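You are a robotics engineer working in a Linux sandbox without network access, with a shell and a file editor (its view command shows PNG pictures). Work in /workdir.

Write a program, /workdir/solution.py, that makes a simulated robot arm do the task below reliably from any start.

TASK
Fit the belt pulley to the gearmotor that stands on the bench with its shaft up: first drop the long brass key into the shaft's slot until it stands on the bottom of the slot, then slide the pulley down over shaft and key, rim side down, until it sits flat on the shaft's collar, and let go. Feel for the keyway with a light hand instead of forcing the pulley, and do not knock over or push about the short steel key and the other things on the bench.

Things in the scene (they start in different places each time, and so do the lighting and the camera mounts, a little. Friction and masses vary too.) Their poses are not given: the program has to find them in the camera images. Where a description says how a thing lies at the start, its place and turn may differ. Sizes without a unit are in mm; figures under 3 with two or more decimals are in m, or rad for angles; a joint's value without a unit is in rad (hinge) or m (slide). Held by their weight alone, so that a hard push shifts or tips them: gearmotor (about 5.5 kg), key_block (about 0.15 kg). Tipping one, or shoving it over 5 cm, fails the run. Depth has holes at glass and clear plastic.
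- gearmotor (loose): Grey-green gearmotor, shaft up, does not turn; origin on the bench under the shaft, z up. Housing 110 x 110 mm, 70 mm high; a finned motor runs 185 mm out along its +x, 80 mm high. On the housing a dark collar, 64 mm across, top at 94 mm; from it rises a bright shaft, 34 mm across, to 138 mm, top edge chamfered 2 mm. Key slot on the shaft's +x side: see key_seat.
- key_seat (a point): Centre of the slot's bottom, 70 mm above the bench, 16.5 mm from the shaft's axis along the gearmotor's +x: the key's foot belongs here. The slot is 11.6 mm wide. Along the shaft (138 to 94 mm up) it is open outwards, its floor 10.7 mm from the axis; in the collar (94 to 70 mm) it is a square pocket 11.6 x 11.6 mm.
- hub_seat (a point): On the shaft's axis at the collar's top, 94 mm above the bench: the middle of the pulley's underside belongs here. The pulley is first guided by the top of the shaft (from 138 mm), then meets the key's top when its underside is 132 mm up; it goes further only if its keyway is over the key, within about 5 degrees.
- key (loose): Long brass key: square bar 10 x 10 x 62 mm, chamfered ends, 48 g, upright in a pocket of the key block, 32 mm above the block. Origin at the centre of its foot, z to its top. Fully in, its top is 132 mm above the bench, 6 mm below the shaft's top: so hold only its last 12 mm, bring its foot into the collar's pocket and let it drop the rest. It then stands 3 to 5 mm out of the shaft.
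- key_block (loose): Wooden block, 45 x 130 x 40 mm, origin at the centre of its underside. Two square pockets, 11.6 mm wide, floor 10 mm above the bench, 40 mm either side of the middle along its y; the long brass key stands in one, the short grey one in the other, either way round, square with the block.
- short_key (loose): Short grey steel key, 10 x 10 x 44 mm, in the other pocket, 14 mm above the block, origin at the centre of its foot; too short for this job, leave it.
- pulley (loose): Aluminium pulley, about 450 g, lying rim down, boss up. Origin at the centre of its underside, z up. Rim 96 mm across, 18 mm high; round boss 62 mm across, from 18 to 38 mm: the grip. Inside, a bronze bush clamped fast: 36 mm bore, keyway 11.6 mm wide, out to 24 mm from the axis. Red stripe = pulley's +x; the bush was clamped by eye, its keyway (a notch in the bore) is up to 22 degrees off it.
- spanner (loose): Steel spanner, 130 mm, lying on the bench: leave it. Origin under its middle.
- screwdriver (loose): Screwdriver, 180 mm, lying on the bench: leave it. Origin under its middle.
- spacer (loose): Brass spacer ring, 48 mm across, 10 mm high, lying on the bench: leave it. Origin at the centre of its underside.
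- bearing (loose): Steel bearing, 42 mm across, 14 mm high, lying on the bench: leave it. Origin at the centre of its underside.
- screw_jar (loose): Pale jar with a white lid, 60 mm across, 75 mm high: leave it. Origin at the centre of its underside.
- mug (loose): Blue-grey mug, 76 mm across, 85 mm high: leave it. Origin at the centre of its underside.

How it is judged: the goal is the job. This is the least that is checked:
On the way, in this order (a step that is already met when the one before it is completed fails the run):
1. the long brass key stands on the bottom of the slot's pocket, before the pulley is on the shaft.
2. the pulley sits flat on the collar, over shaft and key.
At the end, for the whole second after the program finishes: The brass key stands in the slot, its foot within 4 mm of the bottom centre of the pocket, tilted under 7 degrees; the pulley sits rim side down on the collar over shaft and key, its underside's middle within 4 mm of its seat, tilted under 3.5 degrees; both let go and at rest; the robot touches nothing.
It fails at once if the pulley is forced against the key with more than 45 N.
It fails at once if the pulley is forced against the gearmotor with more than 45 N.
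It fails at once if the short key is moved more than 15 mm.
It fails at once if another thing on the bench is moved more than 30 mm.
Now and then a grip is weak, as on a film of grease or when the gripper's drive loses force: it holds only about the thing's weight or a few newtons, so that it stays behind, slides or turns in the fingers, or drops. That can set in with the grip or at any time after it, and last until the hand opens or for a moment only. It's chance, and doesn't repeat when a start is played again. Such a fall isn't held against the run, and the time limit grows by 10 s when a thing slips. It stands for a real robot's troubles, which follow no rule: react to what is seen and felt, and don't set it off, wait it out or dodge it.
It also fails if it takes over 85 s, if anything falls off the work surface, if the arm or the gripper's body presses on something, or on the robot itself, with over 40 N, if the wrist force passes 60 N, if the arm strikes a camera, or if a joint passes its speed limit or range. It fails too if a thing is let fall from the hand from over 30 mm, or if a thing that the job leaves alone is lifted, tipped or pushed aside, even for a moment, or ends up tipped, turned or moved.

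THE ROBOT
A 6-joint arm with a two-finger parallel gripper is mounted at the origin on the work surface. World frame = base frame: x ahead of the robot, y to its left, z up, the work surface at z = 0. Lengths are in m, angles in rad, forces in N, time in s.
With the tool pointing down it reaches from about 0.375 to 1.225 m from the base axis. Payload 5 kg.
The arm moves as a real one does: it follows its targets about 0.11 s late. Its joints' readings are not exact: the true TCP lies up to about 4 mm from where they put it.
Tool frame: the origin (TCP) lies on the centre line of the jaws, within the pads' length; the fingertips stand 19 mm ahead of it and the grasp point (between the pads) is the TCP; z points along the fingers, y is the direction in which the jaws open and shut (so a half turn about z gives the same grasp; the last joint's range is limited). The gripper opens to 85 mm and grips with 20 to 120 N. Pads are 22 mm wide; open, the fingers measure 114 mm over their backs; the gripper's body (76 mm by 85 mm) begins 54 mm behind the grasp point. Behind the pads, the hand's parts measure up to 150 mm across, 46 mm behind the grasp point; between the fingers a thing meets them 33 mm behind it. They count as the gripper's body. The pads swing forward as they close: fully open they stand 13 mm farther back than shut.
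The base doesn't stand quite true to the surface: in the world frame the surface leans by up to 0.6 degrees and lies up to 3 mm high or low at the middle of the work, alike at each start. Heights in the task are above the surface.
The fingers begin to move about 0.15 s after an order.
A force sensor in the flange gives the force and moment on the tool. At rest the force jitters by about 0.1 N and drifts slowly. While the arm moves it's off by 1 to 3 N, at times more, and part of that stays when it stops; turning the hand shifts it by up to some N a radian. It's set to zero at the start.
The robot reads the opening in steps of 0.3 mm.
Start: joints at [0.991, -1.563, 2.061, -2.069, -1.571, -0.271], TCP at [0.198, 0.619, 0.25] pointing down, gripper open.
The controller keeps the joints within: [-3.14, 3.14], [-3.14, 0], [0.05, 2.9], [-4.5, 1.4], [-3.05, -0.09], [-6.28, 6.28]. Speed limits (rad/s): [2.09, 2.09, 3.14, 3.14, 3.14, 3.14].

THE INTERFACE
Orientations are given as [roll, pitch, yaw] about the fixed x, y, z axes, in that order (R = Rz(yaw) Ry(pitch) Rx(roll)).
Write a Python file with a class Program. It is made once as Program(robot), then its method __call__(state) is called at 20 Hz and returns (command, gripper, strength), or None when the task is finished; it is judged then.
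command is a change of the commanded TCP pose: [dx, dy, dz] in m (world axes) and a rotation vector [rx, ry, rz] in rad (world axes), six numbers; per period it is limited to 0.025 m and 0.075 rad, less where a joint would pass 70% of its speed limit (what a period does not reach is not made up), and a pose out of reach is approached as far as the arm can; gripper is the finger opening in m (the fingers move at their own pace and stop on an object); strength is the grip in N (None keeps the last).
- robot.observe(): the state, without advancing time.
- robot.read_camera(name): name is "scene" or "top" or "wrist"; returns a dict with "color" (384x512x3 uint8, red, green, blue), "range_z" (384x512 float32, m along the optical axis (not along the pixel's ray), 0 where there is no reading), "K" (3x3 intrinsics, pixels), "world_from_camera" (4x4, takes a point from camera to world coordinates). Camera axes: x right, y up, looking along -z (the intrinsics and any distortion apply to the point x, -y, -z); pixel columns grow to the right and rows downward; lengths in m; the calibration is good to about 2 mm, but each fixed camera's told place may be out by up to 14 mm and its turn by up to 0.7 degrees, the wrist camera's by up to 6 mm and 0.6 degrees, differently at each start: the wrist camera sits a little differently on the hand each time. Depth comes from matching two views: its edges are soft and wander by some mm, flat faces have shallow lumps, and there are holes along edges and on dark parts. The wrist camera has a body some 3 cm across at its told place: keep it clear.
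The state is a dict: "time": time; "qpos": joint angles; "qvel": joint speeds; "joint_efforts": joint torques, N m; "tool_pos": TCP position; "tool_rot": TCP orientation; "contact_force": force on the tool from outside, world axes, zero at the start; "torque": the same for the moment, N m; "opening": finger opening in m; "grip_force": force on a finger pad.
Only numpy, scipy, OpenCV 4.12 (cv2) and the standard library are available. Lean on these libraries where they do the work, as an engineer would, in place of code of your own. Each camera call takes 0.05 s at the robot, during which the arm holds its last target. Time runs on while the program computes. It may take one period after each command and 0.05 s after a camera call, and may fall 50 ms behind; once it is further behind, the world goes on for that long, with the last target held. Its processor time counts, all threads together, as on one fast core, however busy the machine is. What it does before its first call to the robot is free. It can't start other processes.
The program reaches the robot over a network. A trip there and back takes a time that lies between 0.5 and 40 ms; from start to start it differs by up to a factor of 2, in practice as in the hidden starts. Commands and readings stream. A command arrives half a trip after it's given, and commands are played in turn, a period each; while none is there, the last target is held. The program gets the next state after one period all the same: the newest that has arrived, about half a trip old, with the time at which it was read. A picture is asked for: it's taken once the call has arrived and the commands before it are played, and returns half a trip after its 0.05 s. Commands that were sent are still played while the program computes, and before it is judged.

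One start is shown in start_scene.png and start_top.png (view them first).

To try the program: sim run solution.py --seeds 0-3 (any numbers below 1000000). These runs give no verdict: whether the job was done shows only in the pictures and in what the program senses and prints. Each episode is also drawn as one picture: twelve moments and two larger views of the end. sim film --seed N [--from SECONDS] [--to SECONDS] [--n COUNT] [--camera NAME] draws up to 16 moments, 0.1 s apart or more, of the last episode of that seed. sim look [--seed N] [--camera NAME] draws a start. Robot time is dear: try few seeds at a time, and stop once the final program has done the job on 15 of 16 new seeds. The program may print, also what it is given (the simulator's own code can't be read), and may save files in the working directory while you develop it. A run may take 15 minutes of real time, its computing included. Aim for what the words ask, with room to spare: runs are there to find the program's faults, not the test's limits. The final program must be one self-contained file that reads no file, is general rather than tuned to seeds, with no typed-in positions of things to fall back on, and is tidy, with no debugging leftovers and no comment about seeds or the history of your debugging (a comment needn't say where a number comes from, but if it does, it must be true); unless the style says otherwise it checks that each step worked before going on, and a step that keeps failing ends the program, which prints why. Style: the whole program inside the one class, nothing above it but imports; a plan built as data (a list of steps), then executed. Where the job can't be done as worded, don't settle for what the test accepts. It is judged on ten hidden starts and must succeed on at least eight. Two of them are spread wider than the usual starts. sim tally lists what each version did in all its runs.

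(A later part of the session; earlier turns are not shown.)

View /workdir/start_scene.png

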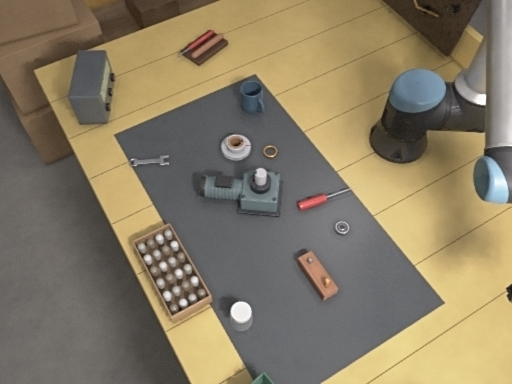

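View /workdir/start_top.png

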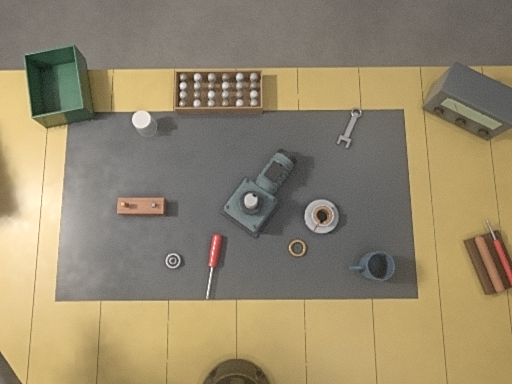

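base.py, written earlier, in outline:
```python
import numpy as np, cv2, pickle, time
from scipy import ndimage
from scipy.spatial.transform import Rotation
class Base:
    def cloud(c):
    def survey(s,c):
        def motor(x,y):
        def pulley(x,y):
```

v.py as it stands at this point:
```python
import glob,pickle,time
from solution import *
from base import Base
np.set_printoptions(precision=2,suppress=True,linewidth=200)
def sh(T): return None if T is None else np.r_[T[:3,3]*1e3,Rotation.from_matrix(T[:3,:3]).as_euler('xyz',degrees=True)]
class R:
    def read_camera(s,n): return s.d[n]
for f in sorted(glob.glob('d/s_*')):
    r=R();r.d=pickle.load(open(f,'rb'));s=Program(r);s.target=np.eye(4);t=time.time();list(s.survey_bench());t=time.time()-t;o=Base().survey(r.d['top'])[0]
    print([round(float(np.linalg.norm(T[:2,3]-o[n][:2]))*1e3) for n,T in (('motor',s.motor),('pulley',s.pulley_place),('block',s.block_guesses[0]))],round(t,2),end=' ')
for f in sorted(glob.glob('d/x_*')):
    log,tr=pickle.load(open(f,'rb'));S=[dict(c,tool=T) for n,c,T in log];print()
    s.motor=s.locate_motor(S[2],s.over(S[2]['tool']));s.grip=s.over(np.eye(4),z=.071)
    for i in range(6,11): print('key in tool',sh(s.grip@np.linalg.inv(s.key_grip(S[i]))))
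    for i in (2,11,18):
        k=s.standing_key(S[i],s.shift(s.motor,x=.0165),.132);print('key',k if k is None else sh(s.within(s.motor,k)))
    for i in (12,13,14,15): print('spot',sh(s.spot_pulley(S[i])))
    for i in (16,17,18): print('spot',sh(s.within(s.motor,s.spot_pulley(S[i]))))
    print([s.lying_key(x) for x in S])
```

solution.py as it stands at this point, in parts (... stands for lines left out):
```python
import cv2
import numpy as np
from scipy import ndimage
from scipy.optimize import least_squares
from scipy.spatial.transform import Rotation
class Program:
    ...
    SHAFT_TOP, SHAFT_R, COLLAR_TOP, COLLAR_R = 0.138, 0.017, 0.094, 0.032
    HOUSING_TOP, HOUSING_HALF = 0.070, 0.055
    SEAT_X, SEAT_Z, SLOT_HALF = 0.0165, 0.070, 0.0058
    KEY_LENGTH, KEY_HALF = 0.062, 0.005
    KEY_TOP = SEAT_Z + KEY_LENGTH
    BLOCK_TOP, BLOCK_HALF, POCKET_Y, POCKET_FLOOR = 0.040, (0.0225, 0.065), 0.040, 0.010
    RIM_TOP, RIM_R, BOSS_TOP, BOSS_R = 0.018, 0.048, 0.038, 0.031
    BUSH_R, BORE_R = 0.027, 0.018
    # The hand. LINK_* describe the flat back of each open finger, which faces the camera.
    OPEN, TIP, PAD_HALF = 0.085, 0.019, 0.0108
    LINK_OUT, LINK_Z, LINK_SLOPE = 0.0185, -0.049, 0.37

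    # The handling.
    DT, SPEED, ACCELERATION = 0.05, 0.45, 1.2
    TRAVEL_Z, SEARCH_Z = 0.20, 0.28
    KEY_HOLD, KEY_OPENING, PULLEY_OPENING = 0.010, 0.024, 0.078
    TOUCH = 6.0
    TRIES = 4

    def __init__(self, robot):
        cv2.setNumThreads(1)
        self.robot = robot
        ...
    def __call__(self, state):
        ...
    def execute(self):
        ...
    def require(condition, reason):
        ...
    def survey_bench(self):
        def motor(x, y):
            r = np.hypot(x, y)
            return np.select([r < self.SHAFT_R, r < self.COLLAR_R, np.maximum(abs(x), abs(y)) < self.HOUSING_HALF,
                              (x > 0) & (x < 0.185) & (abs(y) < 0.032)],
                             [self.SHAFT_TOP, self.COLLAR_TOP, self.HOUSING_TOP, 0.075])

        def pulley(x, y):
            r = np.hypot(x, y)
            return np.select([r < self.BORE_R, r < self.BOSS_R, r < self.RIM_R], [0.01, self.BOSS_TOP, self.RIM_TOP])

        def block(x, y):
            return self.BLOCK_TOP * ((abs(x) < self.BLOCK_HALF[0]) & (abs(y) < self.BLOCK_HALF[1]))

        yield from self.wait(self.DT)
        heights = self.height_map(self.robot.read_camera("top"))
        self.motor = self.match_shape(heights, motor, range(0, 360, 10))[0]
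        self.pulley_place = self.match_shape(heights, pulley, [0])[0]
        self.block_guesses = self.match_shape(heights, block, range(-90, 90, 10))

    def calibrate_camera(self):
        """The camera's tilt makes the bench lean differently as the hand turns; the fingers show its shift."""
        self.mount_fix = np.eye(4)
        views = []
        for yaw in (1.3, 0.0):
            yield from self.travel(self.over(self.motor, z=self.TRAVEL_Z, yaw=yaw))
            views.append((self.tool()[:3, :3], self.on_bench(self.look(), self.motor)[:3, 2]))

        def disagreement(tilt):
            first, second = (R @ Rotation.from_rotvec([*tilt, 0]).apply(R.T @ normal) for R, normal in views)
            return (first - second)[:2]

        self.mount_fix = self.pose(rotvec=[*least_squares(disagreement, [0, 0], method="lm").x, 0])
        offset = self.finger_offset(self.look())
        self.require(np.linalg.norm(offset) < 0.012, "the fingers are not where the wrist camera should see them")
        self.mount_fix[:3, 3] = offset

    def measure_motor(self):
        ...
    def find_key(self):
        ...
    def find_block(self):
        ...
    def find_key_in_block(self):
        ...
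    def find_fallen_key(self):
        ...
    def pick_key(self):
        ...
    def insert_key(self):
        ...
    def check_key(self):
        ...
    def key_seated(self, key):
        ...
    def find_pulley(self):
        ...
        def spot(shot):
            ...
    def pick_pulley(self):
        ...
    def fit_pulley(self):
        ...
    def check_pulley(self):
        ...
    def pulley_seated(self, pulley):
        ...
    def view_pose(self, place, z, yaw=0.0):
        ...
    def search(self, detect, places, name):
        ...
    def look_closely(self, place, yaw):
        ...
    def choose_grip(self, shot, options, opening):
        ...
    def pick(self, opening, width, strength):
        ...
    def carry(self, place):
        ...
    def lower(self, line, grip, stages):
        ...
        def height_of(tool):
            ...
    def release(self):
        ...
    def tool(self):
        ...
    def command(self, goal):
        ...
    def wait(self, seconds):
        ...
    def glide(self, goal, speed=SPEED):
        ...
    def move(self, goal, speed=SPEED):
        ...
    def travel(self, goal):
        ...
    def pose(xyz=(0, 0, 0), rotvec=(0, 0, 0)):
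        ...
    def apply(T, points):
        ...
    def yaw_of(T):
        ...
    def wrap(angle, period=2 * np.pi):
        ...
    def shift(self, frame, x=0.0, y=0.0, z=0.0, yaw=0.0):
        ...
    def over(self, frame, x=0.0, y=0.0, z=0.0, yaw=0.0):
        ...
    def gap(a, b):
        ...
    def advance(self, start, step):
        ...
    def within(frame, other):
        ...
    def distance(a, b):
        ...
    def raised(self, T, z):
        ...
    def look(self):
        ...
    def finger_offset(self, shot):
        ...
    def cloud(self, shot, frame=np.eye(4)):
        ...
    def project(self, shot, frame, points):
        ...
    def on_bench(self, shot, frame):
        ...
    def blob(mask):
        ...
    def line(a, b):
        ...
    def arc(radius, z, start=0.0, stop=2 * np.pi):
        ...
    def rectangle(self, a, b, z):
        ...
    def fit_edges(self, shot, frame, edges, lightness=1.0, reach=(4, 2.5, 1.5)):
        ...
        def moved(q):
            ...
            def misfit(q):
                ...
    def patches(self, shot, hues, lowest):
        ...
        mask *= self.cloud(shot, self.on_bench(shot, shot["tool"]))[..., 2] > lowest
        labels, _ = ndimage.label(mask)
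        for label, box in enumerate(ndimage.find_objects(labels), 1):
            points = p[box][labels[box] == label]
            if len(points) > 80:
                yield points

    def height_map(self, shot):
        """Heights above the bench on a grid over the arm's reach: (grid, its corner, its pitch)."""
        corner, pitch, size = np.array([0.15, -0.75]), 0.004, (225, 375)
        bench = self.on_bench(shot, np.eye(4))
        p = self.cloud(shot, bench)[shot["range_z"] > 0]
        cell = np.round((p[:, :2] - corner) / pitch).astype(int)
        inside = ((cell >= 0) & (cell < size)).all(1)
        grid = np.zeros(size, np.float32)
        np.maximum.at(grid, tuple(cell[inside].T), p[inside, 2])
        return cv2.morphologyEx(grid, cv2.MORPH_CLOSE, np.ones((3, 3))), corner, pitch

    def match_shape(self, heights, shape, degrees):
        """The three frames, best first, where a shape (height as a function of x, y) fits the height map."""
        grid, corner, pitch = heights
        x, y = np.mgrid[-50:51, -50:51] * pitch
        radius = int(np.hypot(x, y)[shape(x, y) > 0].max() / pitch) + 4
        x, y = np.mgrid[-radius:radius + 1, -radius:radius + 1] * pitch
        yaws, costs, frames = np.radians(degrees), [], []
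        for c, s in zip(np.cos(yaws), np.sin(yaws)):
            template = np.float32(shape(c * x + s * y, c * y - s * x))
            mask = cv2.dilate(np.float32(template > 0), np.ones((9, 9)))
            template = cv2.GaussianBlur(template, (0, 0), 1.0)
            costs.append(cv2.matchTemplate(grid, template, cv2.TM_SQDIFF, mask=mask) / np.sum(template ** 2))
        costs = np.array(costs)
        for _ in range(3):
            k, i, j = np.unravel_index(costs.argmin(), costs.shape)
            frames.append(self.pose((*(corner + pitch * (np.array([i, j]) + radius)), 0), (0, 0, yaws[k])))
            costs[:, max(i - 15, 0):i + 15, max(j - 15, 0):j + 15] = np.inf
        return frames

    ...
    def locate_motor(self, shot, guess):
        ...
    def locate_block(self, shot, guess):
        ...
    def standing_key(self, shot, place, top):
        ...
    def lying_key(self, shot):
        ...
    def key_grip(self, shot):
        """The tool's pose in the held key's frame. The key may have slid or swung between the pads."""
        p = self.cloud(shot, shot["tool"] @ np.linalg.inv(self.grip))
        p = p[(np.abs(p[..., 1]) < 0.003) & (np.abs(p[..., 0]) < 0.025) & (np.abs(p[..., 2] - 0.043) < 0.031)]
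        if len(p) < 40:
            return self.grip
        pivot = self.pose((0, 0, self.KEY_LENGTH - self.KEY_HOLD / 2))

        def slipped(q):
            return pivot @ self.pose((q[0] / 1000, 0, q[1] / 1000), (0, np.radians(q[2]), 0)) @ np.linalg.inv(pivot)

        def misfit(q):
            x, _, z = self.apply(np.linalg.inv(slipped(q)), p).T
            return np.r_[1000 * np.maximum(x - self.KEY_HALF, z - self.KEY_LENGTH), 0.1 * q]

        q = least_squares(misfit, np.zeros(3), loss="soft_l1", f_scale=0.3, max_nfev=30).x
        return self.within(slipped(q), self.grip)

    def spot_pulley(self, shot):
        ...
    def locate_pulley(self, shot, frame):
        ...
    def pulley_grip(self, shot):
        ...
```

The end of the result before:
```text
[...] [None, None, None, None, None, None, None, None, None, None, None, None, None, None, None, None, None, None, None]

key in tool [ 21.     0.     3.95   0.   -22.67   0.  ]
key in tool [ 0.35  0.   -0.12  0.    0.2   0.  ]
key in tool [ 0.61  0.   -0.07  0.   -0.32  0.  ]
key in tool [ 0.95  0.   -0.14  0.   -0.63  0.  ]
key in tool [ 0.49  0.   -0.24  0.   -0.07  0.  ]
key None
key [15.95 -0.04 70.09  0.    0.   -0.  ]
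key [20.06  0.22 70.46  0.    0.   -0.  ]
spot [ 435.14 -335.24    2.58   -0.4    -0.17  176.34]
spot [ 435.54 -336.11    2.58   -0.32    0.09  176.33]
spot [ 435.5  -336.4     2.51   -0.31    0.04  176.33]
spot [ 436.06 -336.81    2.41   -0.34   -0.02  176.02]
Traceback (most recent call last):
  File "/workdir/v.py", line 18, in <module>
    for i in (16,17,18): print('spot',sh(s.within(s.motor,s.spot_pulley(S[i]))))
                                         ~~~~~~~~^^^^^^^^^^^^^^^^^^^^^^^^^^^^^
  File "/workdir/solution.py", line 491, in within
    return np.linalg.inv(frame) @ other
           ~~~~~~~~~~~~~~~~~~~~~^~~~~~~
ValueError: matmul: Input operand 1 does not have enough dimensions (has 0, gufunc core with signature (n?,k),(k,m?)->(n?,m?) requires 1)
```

```bash
cd /workdir; cat > v2.py <<'E'
import glob,pickle
from solution import *
from base import Base
np.set_printoptions(precision=2,suppress=True,linewidth=200)
s=Program(None);D=[]
for f in sorted(glob.glob('d/s_*')):
    d=pickle.load(open(f,'rb'));D.append((s.height_map(d['top']),Base().survey(d['top'])[0]['block']))
x,y=np.mgrid[-22:23,-22:23]*.004
for sig,k,sc,clip in ((1,9,1,0),(1,7,1,0),(1.6,7,1,0),(1.6,9,1,1),(1.6,11,1,1),(1.6,9,.85,1),(2,11,.9,1)):
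    out=[]
    for (H,c,g),b in D:
        C=[]
        for a in np.radians(range(-90,90,10)):
            t=np.float32(.04*sc*((abs(x*np.cos(a)+y*np.sin(a))<.0225)&(abs(y*np.cos(a)-x*np.sin(a))<.065)));m0=np.float32(t>0);m=cv2.dilate(m0,np.ones((k,k)));t=cv2.GaussianBlur(t,(0,0),sig)
            C.append((cv2.matchTemplate(H,t,0,mask=m0)+cv2.matchTemplate(np.minimum(H,t.max()) if clip else H,t,0,mask=m-m0))/(t*t).sum())
        C=np.min(C,0);i,j=np.round((b[:2]-c)/g-22).astype(int);v=C[i-3:i+4,j-3:j+4].min();C[i-15:i+15,j-15:j+15]=9;out.append(v/C.min())
    print(sig,k,sc,clip,np.sort(out)[-5:])
E
python3 v2.py; sed -i "s/    for i in (16,17,18): .*/    for i in (16,17,18): print('spot',sh(s.spot_pulley(S[i])),[cv2.minEnclosingCircle(p[:,:2]*1000)[1] for p in s.patches(S[i],(12,50),.025)])/; s/glob('d\/s_\*')/glob('d\/s_*')[:1]/" v.py; python3 v.py | tail -24
```

```text
1 9 1 0 [0.84 0.87 0.95 0.98 1.06]
1 7 1 0 [1.   1.   1.08 1.09 1.24]
1.6 7 1 0 [1.15 1.15 1.22 1.22 1.44]
1.6 9 1 1 [0.89 0.95 1.04 1.08 1.22]
1.6 11 1 1 [0.79 0.79 0.83 0.88 0.97]
1.6 9 0.85 1 [1.71 1.79 1.89 1.92 2.06]
2 11 0.9 1 [1.26 1.28 1.34 1.34 1.48]
spot [ 435.54 -336.11    2.58   -0.32    0.09  176.33]
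spot [ 435.5  -336.4     2.51   -0.31    0.04  176.33]
spot [ 436.06 -336.81    2.41   -0.34   -0.02  176.02]
spot None [74.23346710205078, 38.530845642089844, 109.20860290527344, 167.89598083496094, 163.98269653320312, 7.451296329498291]
spot [567.92 151.15  95.15   0.21   0.16  53.18] [75.12825012207031, 27.131032943725586, 20.19809913635254, 104.9027328491211, 100.35565948486328]
spot [567.04 151.33  95.39   0.25   0.08  53.87] [26.70683479309082, 74.6816177368164, 48.25002670288086, 163.02305603027344, 2.521782159805298]
[None, None, None, None, None, None, None, None, None, None, None, None, None, None, None, None, None, None, None]

key in tool [ 20.07   0.     3.44   0.   -22.06   0.  ]
key in tool [-0.39  0.   -0.31  0.    0.32  0.  ]
key in tool [-0.17  0.   -0.36  0.    0.17  0.  ]
key in tool [-0.38  0.   -0.65  0.    0.21  0.  ]
key in tool [ 0.26  0.   -1.36  0.   -0.8   0.  ]
key None
key [15.38  0.78 69.97  0.    0.   -0.  ]
key [19.71  0.67 70.19  0.    0.   -0.  ]
spot [ 512.98 -391.62    3.62   -0.37   -0.23  169.4 ]
spot [ 513.12 -392.42    3.09   -0.26    0.    168.89]
spot [ 513.07 -392.7     2.97   -0.22   -0.1   169.1 ]
spot [ 513.74 -392.99    2.85   -0.23   -0.1   168.93]
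spot None [115.58206176757812, 13.720080375671387, 50.35332489013672, 62.441200256347656, 102.64002227783203, 131.81015014648438, 24.068105697631836]
spot [625.36 -63.25  95.98  -0.1    0.19 -53.48] [86.75115203857422, 27.258251190185547, 20.745492935180664, 34.980812072753906, 70.11856079101562, 76.20469665527344]
spot [624.61 -62.56  96.42  -0.11   0.14 -53.17] [122.35797882080078, 26.738231658935547, 13.144190788269043, 47.614418029785156]
[None, None, None, None, None, None, None, None, None, None, None, None, None, None, None, None, None, None, None]
```

```bash
cd /workdir; cat > ed.py <<'E'
def edit(*pairs):
    s=open('solution.py').read()
    for a,b in pairs:
        assert s.count(a)==1,(s.count(a),a)
        s=s.replace(a,b)
    open('solution.py','w').write(s)
def between(a,b):
    s=open('solution.py').read();i=s.index(a);return s[i:s.index(b,i)]
E
python3 - <<'E'
from ed import *
edit((between('    def height_map','        x, y = np.mgrid[-50'),'''    def bench_maps(self, shot):
        """Two grids over the arm's reach: the height above the bench, and where the colour is that of wood."""
        seen = shot["range_z"] > 0
        p = self.cloud(shot, self.on_bench(shot, np.eye(4)))[seen]
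        wood = cv2.inRange(cv2.cvtColor(shot["color"], cv2.COLOR_RGB2HSV), (4, 50, 40), (17, 255, 255))[seen]
        cell = np.round((p[:, :2] - self.MAP_CORNER) / self.MAP_PITCH).astype(int)
        inside = ((cell >= 0) & (cell < self.MAP_SIZE)).all(1)
        for values in (p[:, 2], np.float32(wood > 0)):
            grid = np.zeros(self.MAP_SIZE, np.float32)
            np.maximum.at(grid, tuple(cell[inside].T), values[inside])
            yield cv2.morphologyEx(grid, cv2.MORPH_CLOSE, np.ones((3, 3)))

    def match_shape(self, grids, shape, degrees):
        """The three frames, best first, where a shape (height as a function of x, y) fits all the grids."""
        corner, pitch = self.MAP_CORNER, self.MAP_PITCH
'''),
("costs.append(cv2.matchTemplate(grid, template, cv2.TM_SQDIFF, mask=mask) / np.sum(template ** 2))","""cost = sum(cv2.matchTemplate(grid, template, cv2.TM_SQDIFF, mask=mask) for grid in grids)
            costs.append(cost / np.sum(template ** 2))"""),
(between("        heights = self.height_map","\n    def calibrate"),'''        heights, wood = self.bench_maps(self.robot.read_camera("top"))
        self.motor = self.match_shape([heights], motor, range(0, 360, 10))[0]
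        self.pulley_place = self.match_shape([heights], pulley, [0])[0]
        self.block_guesses = self.match_shape([heights, wood * self.BLOCK_TOP], block, range(-90, 90, 10))
'''),
("    TRIES = 4\n","    TRIES = 4\n    MAP_CORNER, MAP_PITCH, MAP_SIZE = (0.1, -0.75), 0.004, (240, 375)\n"),
("0.024, 0.078","0.024, 0.072"),
("        return self.within(slipped(q), self.grip)\n","""        beyond_noise = np.linalg.norm(slipped(q)[:3, 3]) > 0.001
        return self.within(slipped(q), self.grip) if beyond_noise else self.grip
"""))
E
cat > v2.py <<'E'
import glob,pickle
src=open('solution.py').read().replace("            costs[:, max(i","            self.c.append(costs[k,i,j])\n            costs[:, max(i");exec(src)
class R:
    def read_camera(s,n): return s.d[n]
o=[]
for f in sorted(glob.glob('d/s_*')):
    r=R();r.d=pickle.load(open(f,'rb'));s=Program(r);s.c=[];s.target=np.eye(4);list(s.survey_bench());c=np.reshape(s.c,(3,3));o.append(c[:,0]/c[:,1])
print(np.max(o,0))
E
python3 v2.py
cat > hook.py <<'E'

import pickle
_P=Program
class Program(_P):
    DROP=None
    def __init__(s,r):
        super().__init__(r);s.log=[];s.tr=[];s.gf=0;s.dropped=False;np.set_printoptions(precision=1,suppress=True,linewidth=200)
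    def __call__(s,st):
        r=super().__call__(st);s.tr.append((st,s.target,s.held_width))
        if s.held_width and abs(st['grip_force']-s.gf)>15 and s.tr[-2][2] or s.held_width and not s.tr[-2][2] and st['grip_force']<45: print('  grip %.2f'%st['time'],round(st['grip_force']),round(st['opening']*1e3,1),st['tool_pos']*1e3)
        s.gf=st['grip_force']
        if r is None:
            n='d/r_%d_%d.pkl'%tuple(s.motor[:2,3]*1e3);print(n);pickle.dump((s.log,s.tr,s.motor),open(n,'wb'))
        elif s.DROP and s.held_width and s.dropped is not True and (s.dropped or s.DROP(st)):
            s.dropped=(s.dropped or 1)+1
            if s.dropped>7: s.dropped=True
            return r[0],s.held_width+.006,r[2]
        return r
    def look(s):
        c=super().look();s.log.append((s.state['time'],c));return c
    def sh(s,T): return np.r_[T[:3,3]*1e3,Rotation.from_matrix(T[:3,:3]).as_euler('xyz',degrees=True)]
    def lower(s,*a):
        h,f=yield from super().lower(*a)
        if np.linalg.norm(f)>4: print('  low %.1f h=%.1f'%(s.state['time'],h*1e3),f)
        return h,f
    def key_grip(s,c):
        g=super().key_grip(c)
        if g is not s.grip: print('  key',s.sh(s.grip@np.linalg.inv(g)))
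        return g
    def pulley_grip(s,c):
        g=super().pulley_grip(c);print('  pul',s.sh(s.grip@np.linalg.inv(g)));return g
    def pulley_seated(s,p):
        if p is not None and s.distance(p,s.motor)<.05: print('  seat',s.sh(s.within(s.motor,p)))
        return super().pulley_seated(p)
E
cat > go <<'E'
#!/bin/bash
cd /workdir; cat solution.py hook.py > dev.py; [ -n "$2" ] && echo "    def DROP(s,st): return $2" >> dev.py
sim run dev.py --seeds $1 | grep -v "printed:" | sed 's/(forces smoothed.*limit)//'
E
chmod +x go; time ./go 3-10
```

```text
[0.19561881 0.30046925 0.96680695]
seed 3: ran (42.49 s, 0.47 s of it while the program computed)
  peaks : {'wrist_N': 20.77, 'joint_speed': 0.51}
      pul [ 0.4 -0.5 -0.9 -0.1 -0.2 -0. ]
      low 39.7 h=94.0 [-1.6 -0.1  6.7]
      seat [-0.8  0.3 94.1  0.2  0.2  4.9]
    Done: key and pulley are seated.
    d/r_534_-109.pkl
seed 4: ran (44.43 s, 0.46 s of it while the program computed)
  peaks : {'wrist_N': 17.19, 'joint_speed': 0.48}
      pul [ 0.   0.5 -0.8  0.1  0.   0.3]
      low 41.6 h=94.0 [-2.2  0.6  9.1]
      seat [  -0.7    0.3   94.2    0.2   -0.1 -177.3]
    Done: key and pulley are seated.
    d/r_533_-41.pkl
seed 5: ran (43.23 s, 0.47 s of it while the program computed)
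  peaks : {'wrist_N': 17.49, 'joint_speed': 0.47}
      pul [ 0.6 -0.4 -0.7  0.  -0.   0.4]
      low 40.3 h=94.1 [-1.8 -0.   6.8]
      seat [-0.7  0.4 94.1  0.1  0.  -0.1]
    Done: key and pulley are seated.
    d/r_545_-23.pkl
seed 6: ran (42.38 s, 0.46 s of it while the program computed)
  peaks : {'wrist_N': 17.6, 'joint_speed': 0.48}
      pul [ 0.4 -0.3 -1.1  0.1 -0.1 -0.6]
      low 39.5 h=94.0 [-1.6  0.2  8. ]
      seat [-0.6  0.3 94.2  0.1  0.1  5.2]
    Done: key and pulley are seated.
    d/r_524_-27.pkl
seed 7: ran (43.99 s, 0.42 s of it while the program computed)
  peaks : {'wrist_N': 15.32, 'joint_speed': 0.52}
      key [-1.1  0.   0.1  0.   0.6  0. ]
      pul [ 0.   0.6 -0.9 -0.   0.  -1. ]
      low 41.1 h=94.0 [-1.8  0.1  7.3]
      seat [-0.5  0.2 94.1  0.1 -0.2  4.5]
    Done: key and pulley are seated.
    d/r_563_70.pkl
seed 8: ran (43.67 s, 0.44 s of it while the program computed)
  peaks : {'wrist_N': 17.34, 'joint_speed': 0.53}
      pul [-0.4 -0.2 -1.1 -0.   0.2 -0.2]
      low 40.8 h=94.0 [-1.1  0.3  6.1]
      seat [ -0.7   0.3  94.2  -0.1   0.1 -11.5]
    Done: key and pulley are seated.
    d/r_508_-36.pkl
seed 9: ran (45.19 s, 0.44 s of it while the program computed)
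  peaks : {'wrist_N': 20.97, 'joint_speed': 0.55}
      pul [ 0.   1.1 -0.9  0.  -0.  -0.4]
      low 42.3 h=94.1 [-0.5  0.   6. ]
      seat [-0.4  0.7 94.2 -0.1  0.1  0.3]
    Done: key and pulley are seated.
    d/r_441_-94.pkl
seed 10: ran (43.97 s, 0.45 s of it while the program computed)
  peaks : {'wrist_N': 18.51, 'joint_speed': 0.44}
      pul [ 0.2 -0.1 -0.8  0.2  0.  -0.4]
      low 41.1 h=94.1 [-1.4  0.3  6.8]
      seat [-0.6  0.3 94.2  0.2 -0.   0.2]
    Done: key and pulley are seated.
    d/r_652_-132.pkl
seed 3 drawn, picture: /workdir/pics/film_38_3.png
seed 4 drawn, picture: /workdir/pics/film_38_4.png
seed 5 drawn, picture: /workdir/pics/film_38_5.png
seed 6 drawn, picture: /workdir/pics/film_38_6.png
seed 7 drawn, picture: /workdir/pics/film_38_7.png
seed 8 drawn, picture: /workdir/pics/film_38_8.png
seed 9 drawn, picture: /workdir/pics/film_38_9.png
seed 10 drawn, picture: /workdir/pics/film_38_10.png
8 run

real	1m49.370s
user	0m0.026s
sys	0m0.027s
```

View /workdir/pics/film_38_3.png

```bash
cd /workdir; cat >> v2.py <<'E'
print(np.round(np.array(o)[:,2],2));ims=[]
for i in np.argsort(np.array(o)[:,2])[-3:]:
    r.d=pickle.load(open(sorted(glob.glob('d/s_*'))[i],'rb'));list(s.survey_bench());print([g[:2,3] for g in s.block_guesses],s.c[-3:]);H,W=s.bench_maps(r.d['top']);ims.append(np.vstack([np.clip(H*3000,0,255),W*255]))
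cv2.imwrite('a.png',np.hstack(ims))
E
python3 v2.py; ./go 11-13 "s.held_width<.02 and st['tool_pos'][2]>.2 and s.distance(s.tool(),s.part)>.04"
```

View /workdir/a.png

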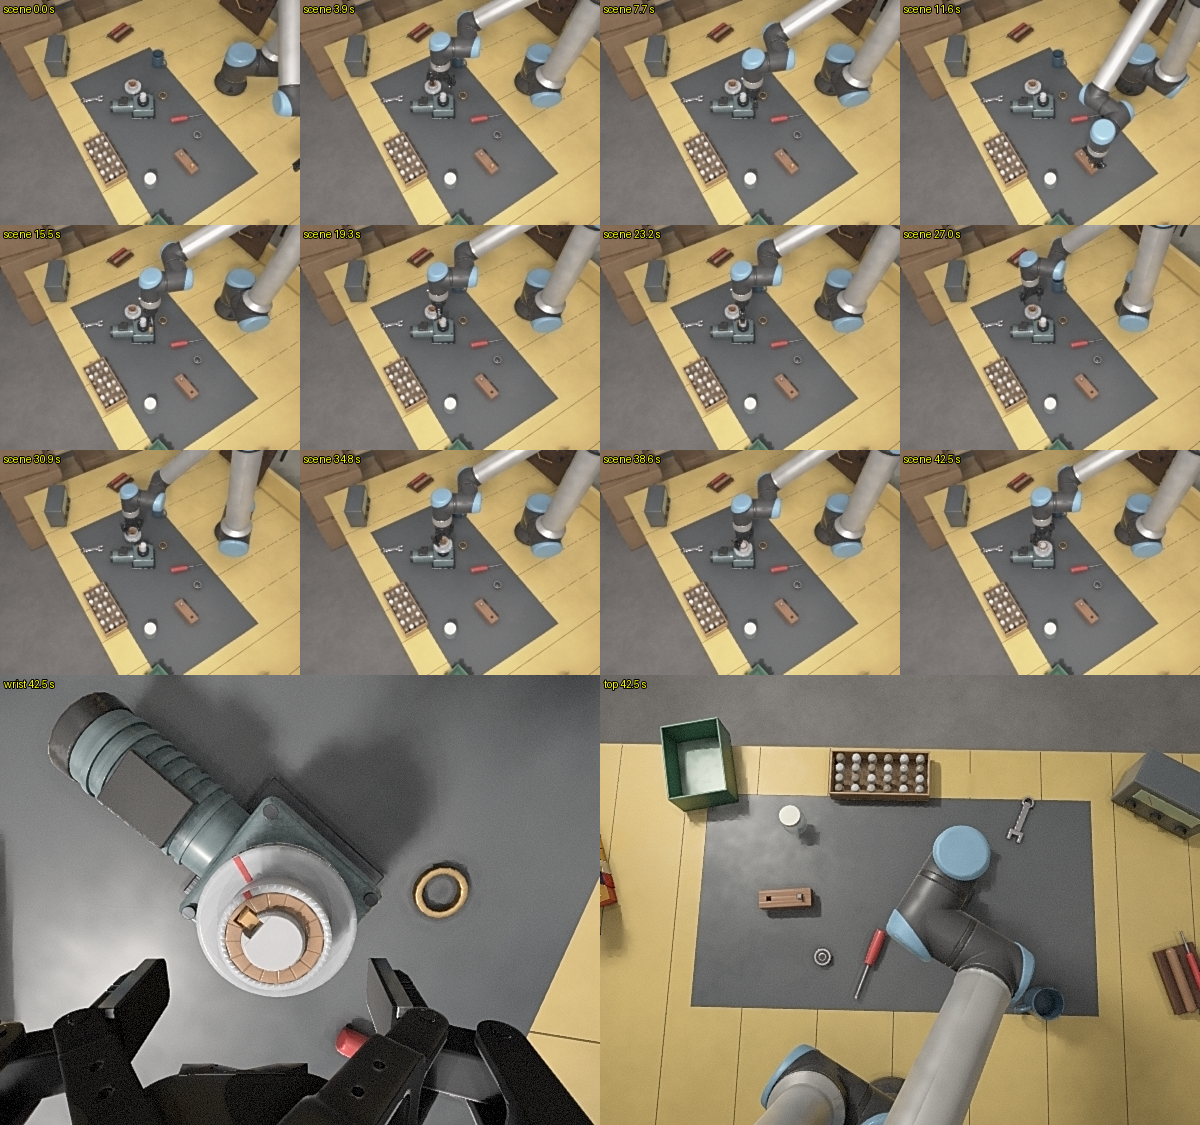

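```text
[0.19561881 0.30046925 0.96680695]
[0.73 0.57 0.49 0.45 0.72 0.68 0.61 0.85 0.92 0.88 0.72 0.97 0.79 0.3
 0.68 0.5  0.95 0.55 0.73 0.84 0.53 0.95 0.5  0.79]
[array([0.584, 0.23 ]), array([0.872, 0.174]), array([ 0.868, -0.05 ])] [np.float32(0.53496903), np.float32(0.5653225), np.float32(0.7726215)]
[array([0.852, 0.15 ]), array([0.576, 0.314]), array([ 0.852, -0.07 ])] [np.float32(0.8112353), np.float32(0.8520923), np.float32(0.8712772)]
[array([0.632, 0.338]), array([0.864, 0.162]), array([ 0.86 , -0.062])] [np.float32(0.7851128), np.float32(0.8120678), np.float32(0.84857255)]
seed 11: ran (30.73 s, 0.47 s of it while the program computed)
  peaks : {'wrist_N': 2.67, 'joint_speed': 0.44}
      grip 14.23 0 10.9 [575.3 134.2 223. ]
    14.7 s: insert_key failed: the part slipped out of the fingers
    17.9 s: find_key failed: there is no room for the hand around the part
    21.8 s: find_key failed: there is no room for the hand around the part
    25.6 s: find_key failed: there is no room for the hand around the part
    29.4 s: find_key failed: there is no room for the hand around the part
    Giving up: there is no room for the hand around the part
    d/r_590_26.pkl
seed 12: ran (58.42 s, 0.47 s of it while the program computed)
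  peaks : {'wrist_N': 16.76, 'joint_speed': 0.53}
      grip 15.34 0 10.9 [561.6 344.5 223.3]
    15.8 s: insert_key failed: the part slipped out of the fingers
      key [ 0.7  0.  -1.4  0.   0.9  0. ]
      pul [ 0.4 -0.1 -0.6  0.2 -0.2  0.9]
      low 55.5 h=94.0 [-1.2 -0.8  8.5]
      seat [-0.7 -0.3 94.  -0.   0.1  5.7]
    Done: key and pulley are seated.
    d/r_599_-45.pkl
seed 13: ran (26.01 s, 0.47 s of it while the program computed)
  peaks : {'wrist_N': 3.42, 'joint_speed': 0.43}
      grip 14.46 0 10.9 [525.8 277.5 223. ]
    14.9 s: insert_key failed: the part slipped out of the fingers
    16.9 s: find_key failed: there is no room for the hand around the part
    19.5 s: find_key failed: there is no room for the hand around the part
    22.1 s: find_key failed: there is no room for the hand around the part
    24.6 s: find_key failed: there is no room for the hand around the part
    Giving up: there is no room for the hand around the part
    d/r_577_55.pkl
seed 11 drawn, picture: /workdir/pics/film_41_11.png
seed 12 drawn, picture: /workdir/pics/film_41_12.png
seed 13 drawn, picture: /workdir/pics/film_41_13.png
3 run
[ WARN:0@10.684] global loadsave.cpp:1063 imwrite_ Unsupported depth image for selected encoder is fallbacked to CV_8U.
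```

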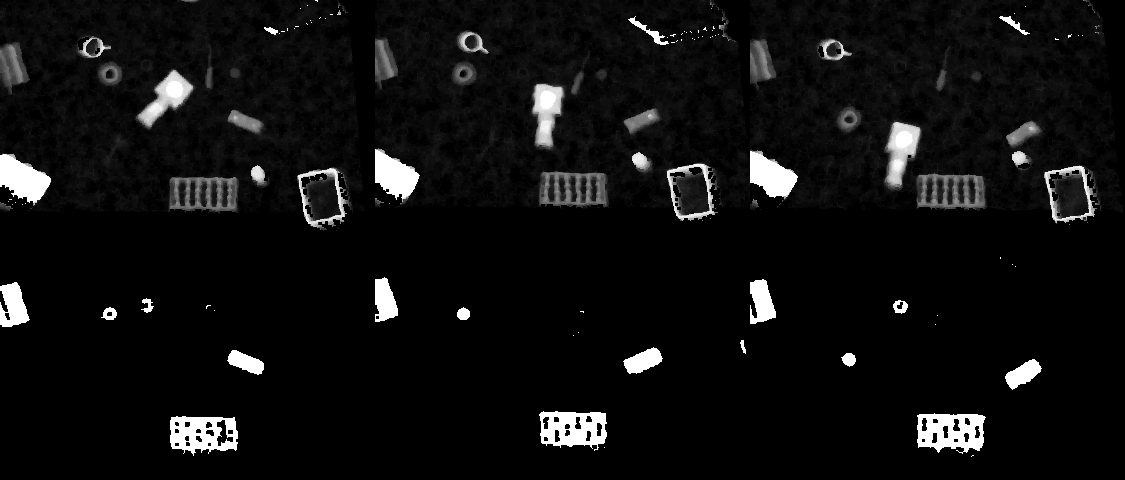

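```bash
cd /workdir; python3 - <<'E'
from ed import *
edit(("""        wood = cv2.inRange(cv2.cvtColor(shot["color"], cv2.COLOR_RGB2HSV), (4, 50, 40), (17, 255, 255))[seen]
""","""        brown = cv2.inRange(cv2.cvtColor(shot["color"], cv2.COLOR_RGB2HSV), (4, 50, 40), (17, 255, 255))
        wood = ndimage.binary_erosion(brown)[seen] & (p[:, 2] > 0.015)
"""),("np.float32(wood > 0)","np.float32(wood)"),("np.ones((9, 9))","np.ones((11, 11))"))
E
python3 v2.py 2>&1| head -3; cat > show.py <<'E'
import pickle,sys,numpy as np,cv2
rows=[]
for a in sys.argv[1:]:
    f,idx=a.split(':');log,tr,M=pickle.load(open(f,'rb'));r=[]
    for i in idx.split(','):
        t,c=log[int(i)];im=c['color'][...,::-1].copy();cv2.putText(im,'%s %.1f'%(i,t),(5,20),0,.6,(0,255,255));r.append(im)
    rows.append(np.hstack(r))
cv2.imwrite('a.png',np.vstack(rows))
E
python3 show.py d/r_590_26.pkl:7,8,9 d/r_577_55.pkl:7,8,9 d/r_599_-45.pkl:8,9,10
```

View /workdir/a.png

```text
[ WARN:0@11.973] global loadsave.cpp:1063 imwrite_ Unsupported depth image for selected encoder is fallbacked to CV_8U.
[0.18538631 0.3022566  0.5380932 ]
[0.26 0.25 0.27 0.24 0.43 0.34 0.35 0.35 0.38 0.46 0.29 0.4  0.4  0.35
```

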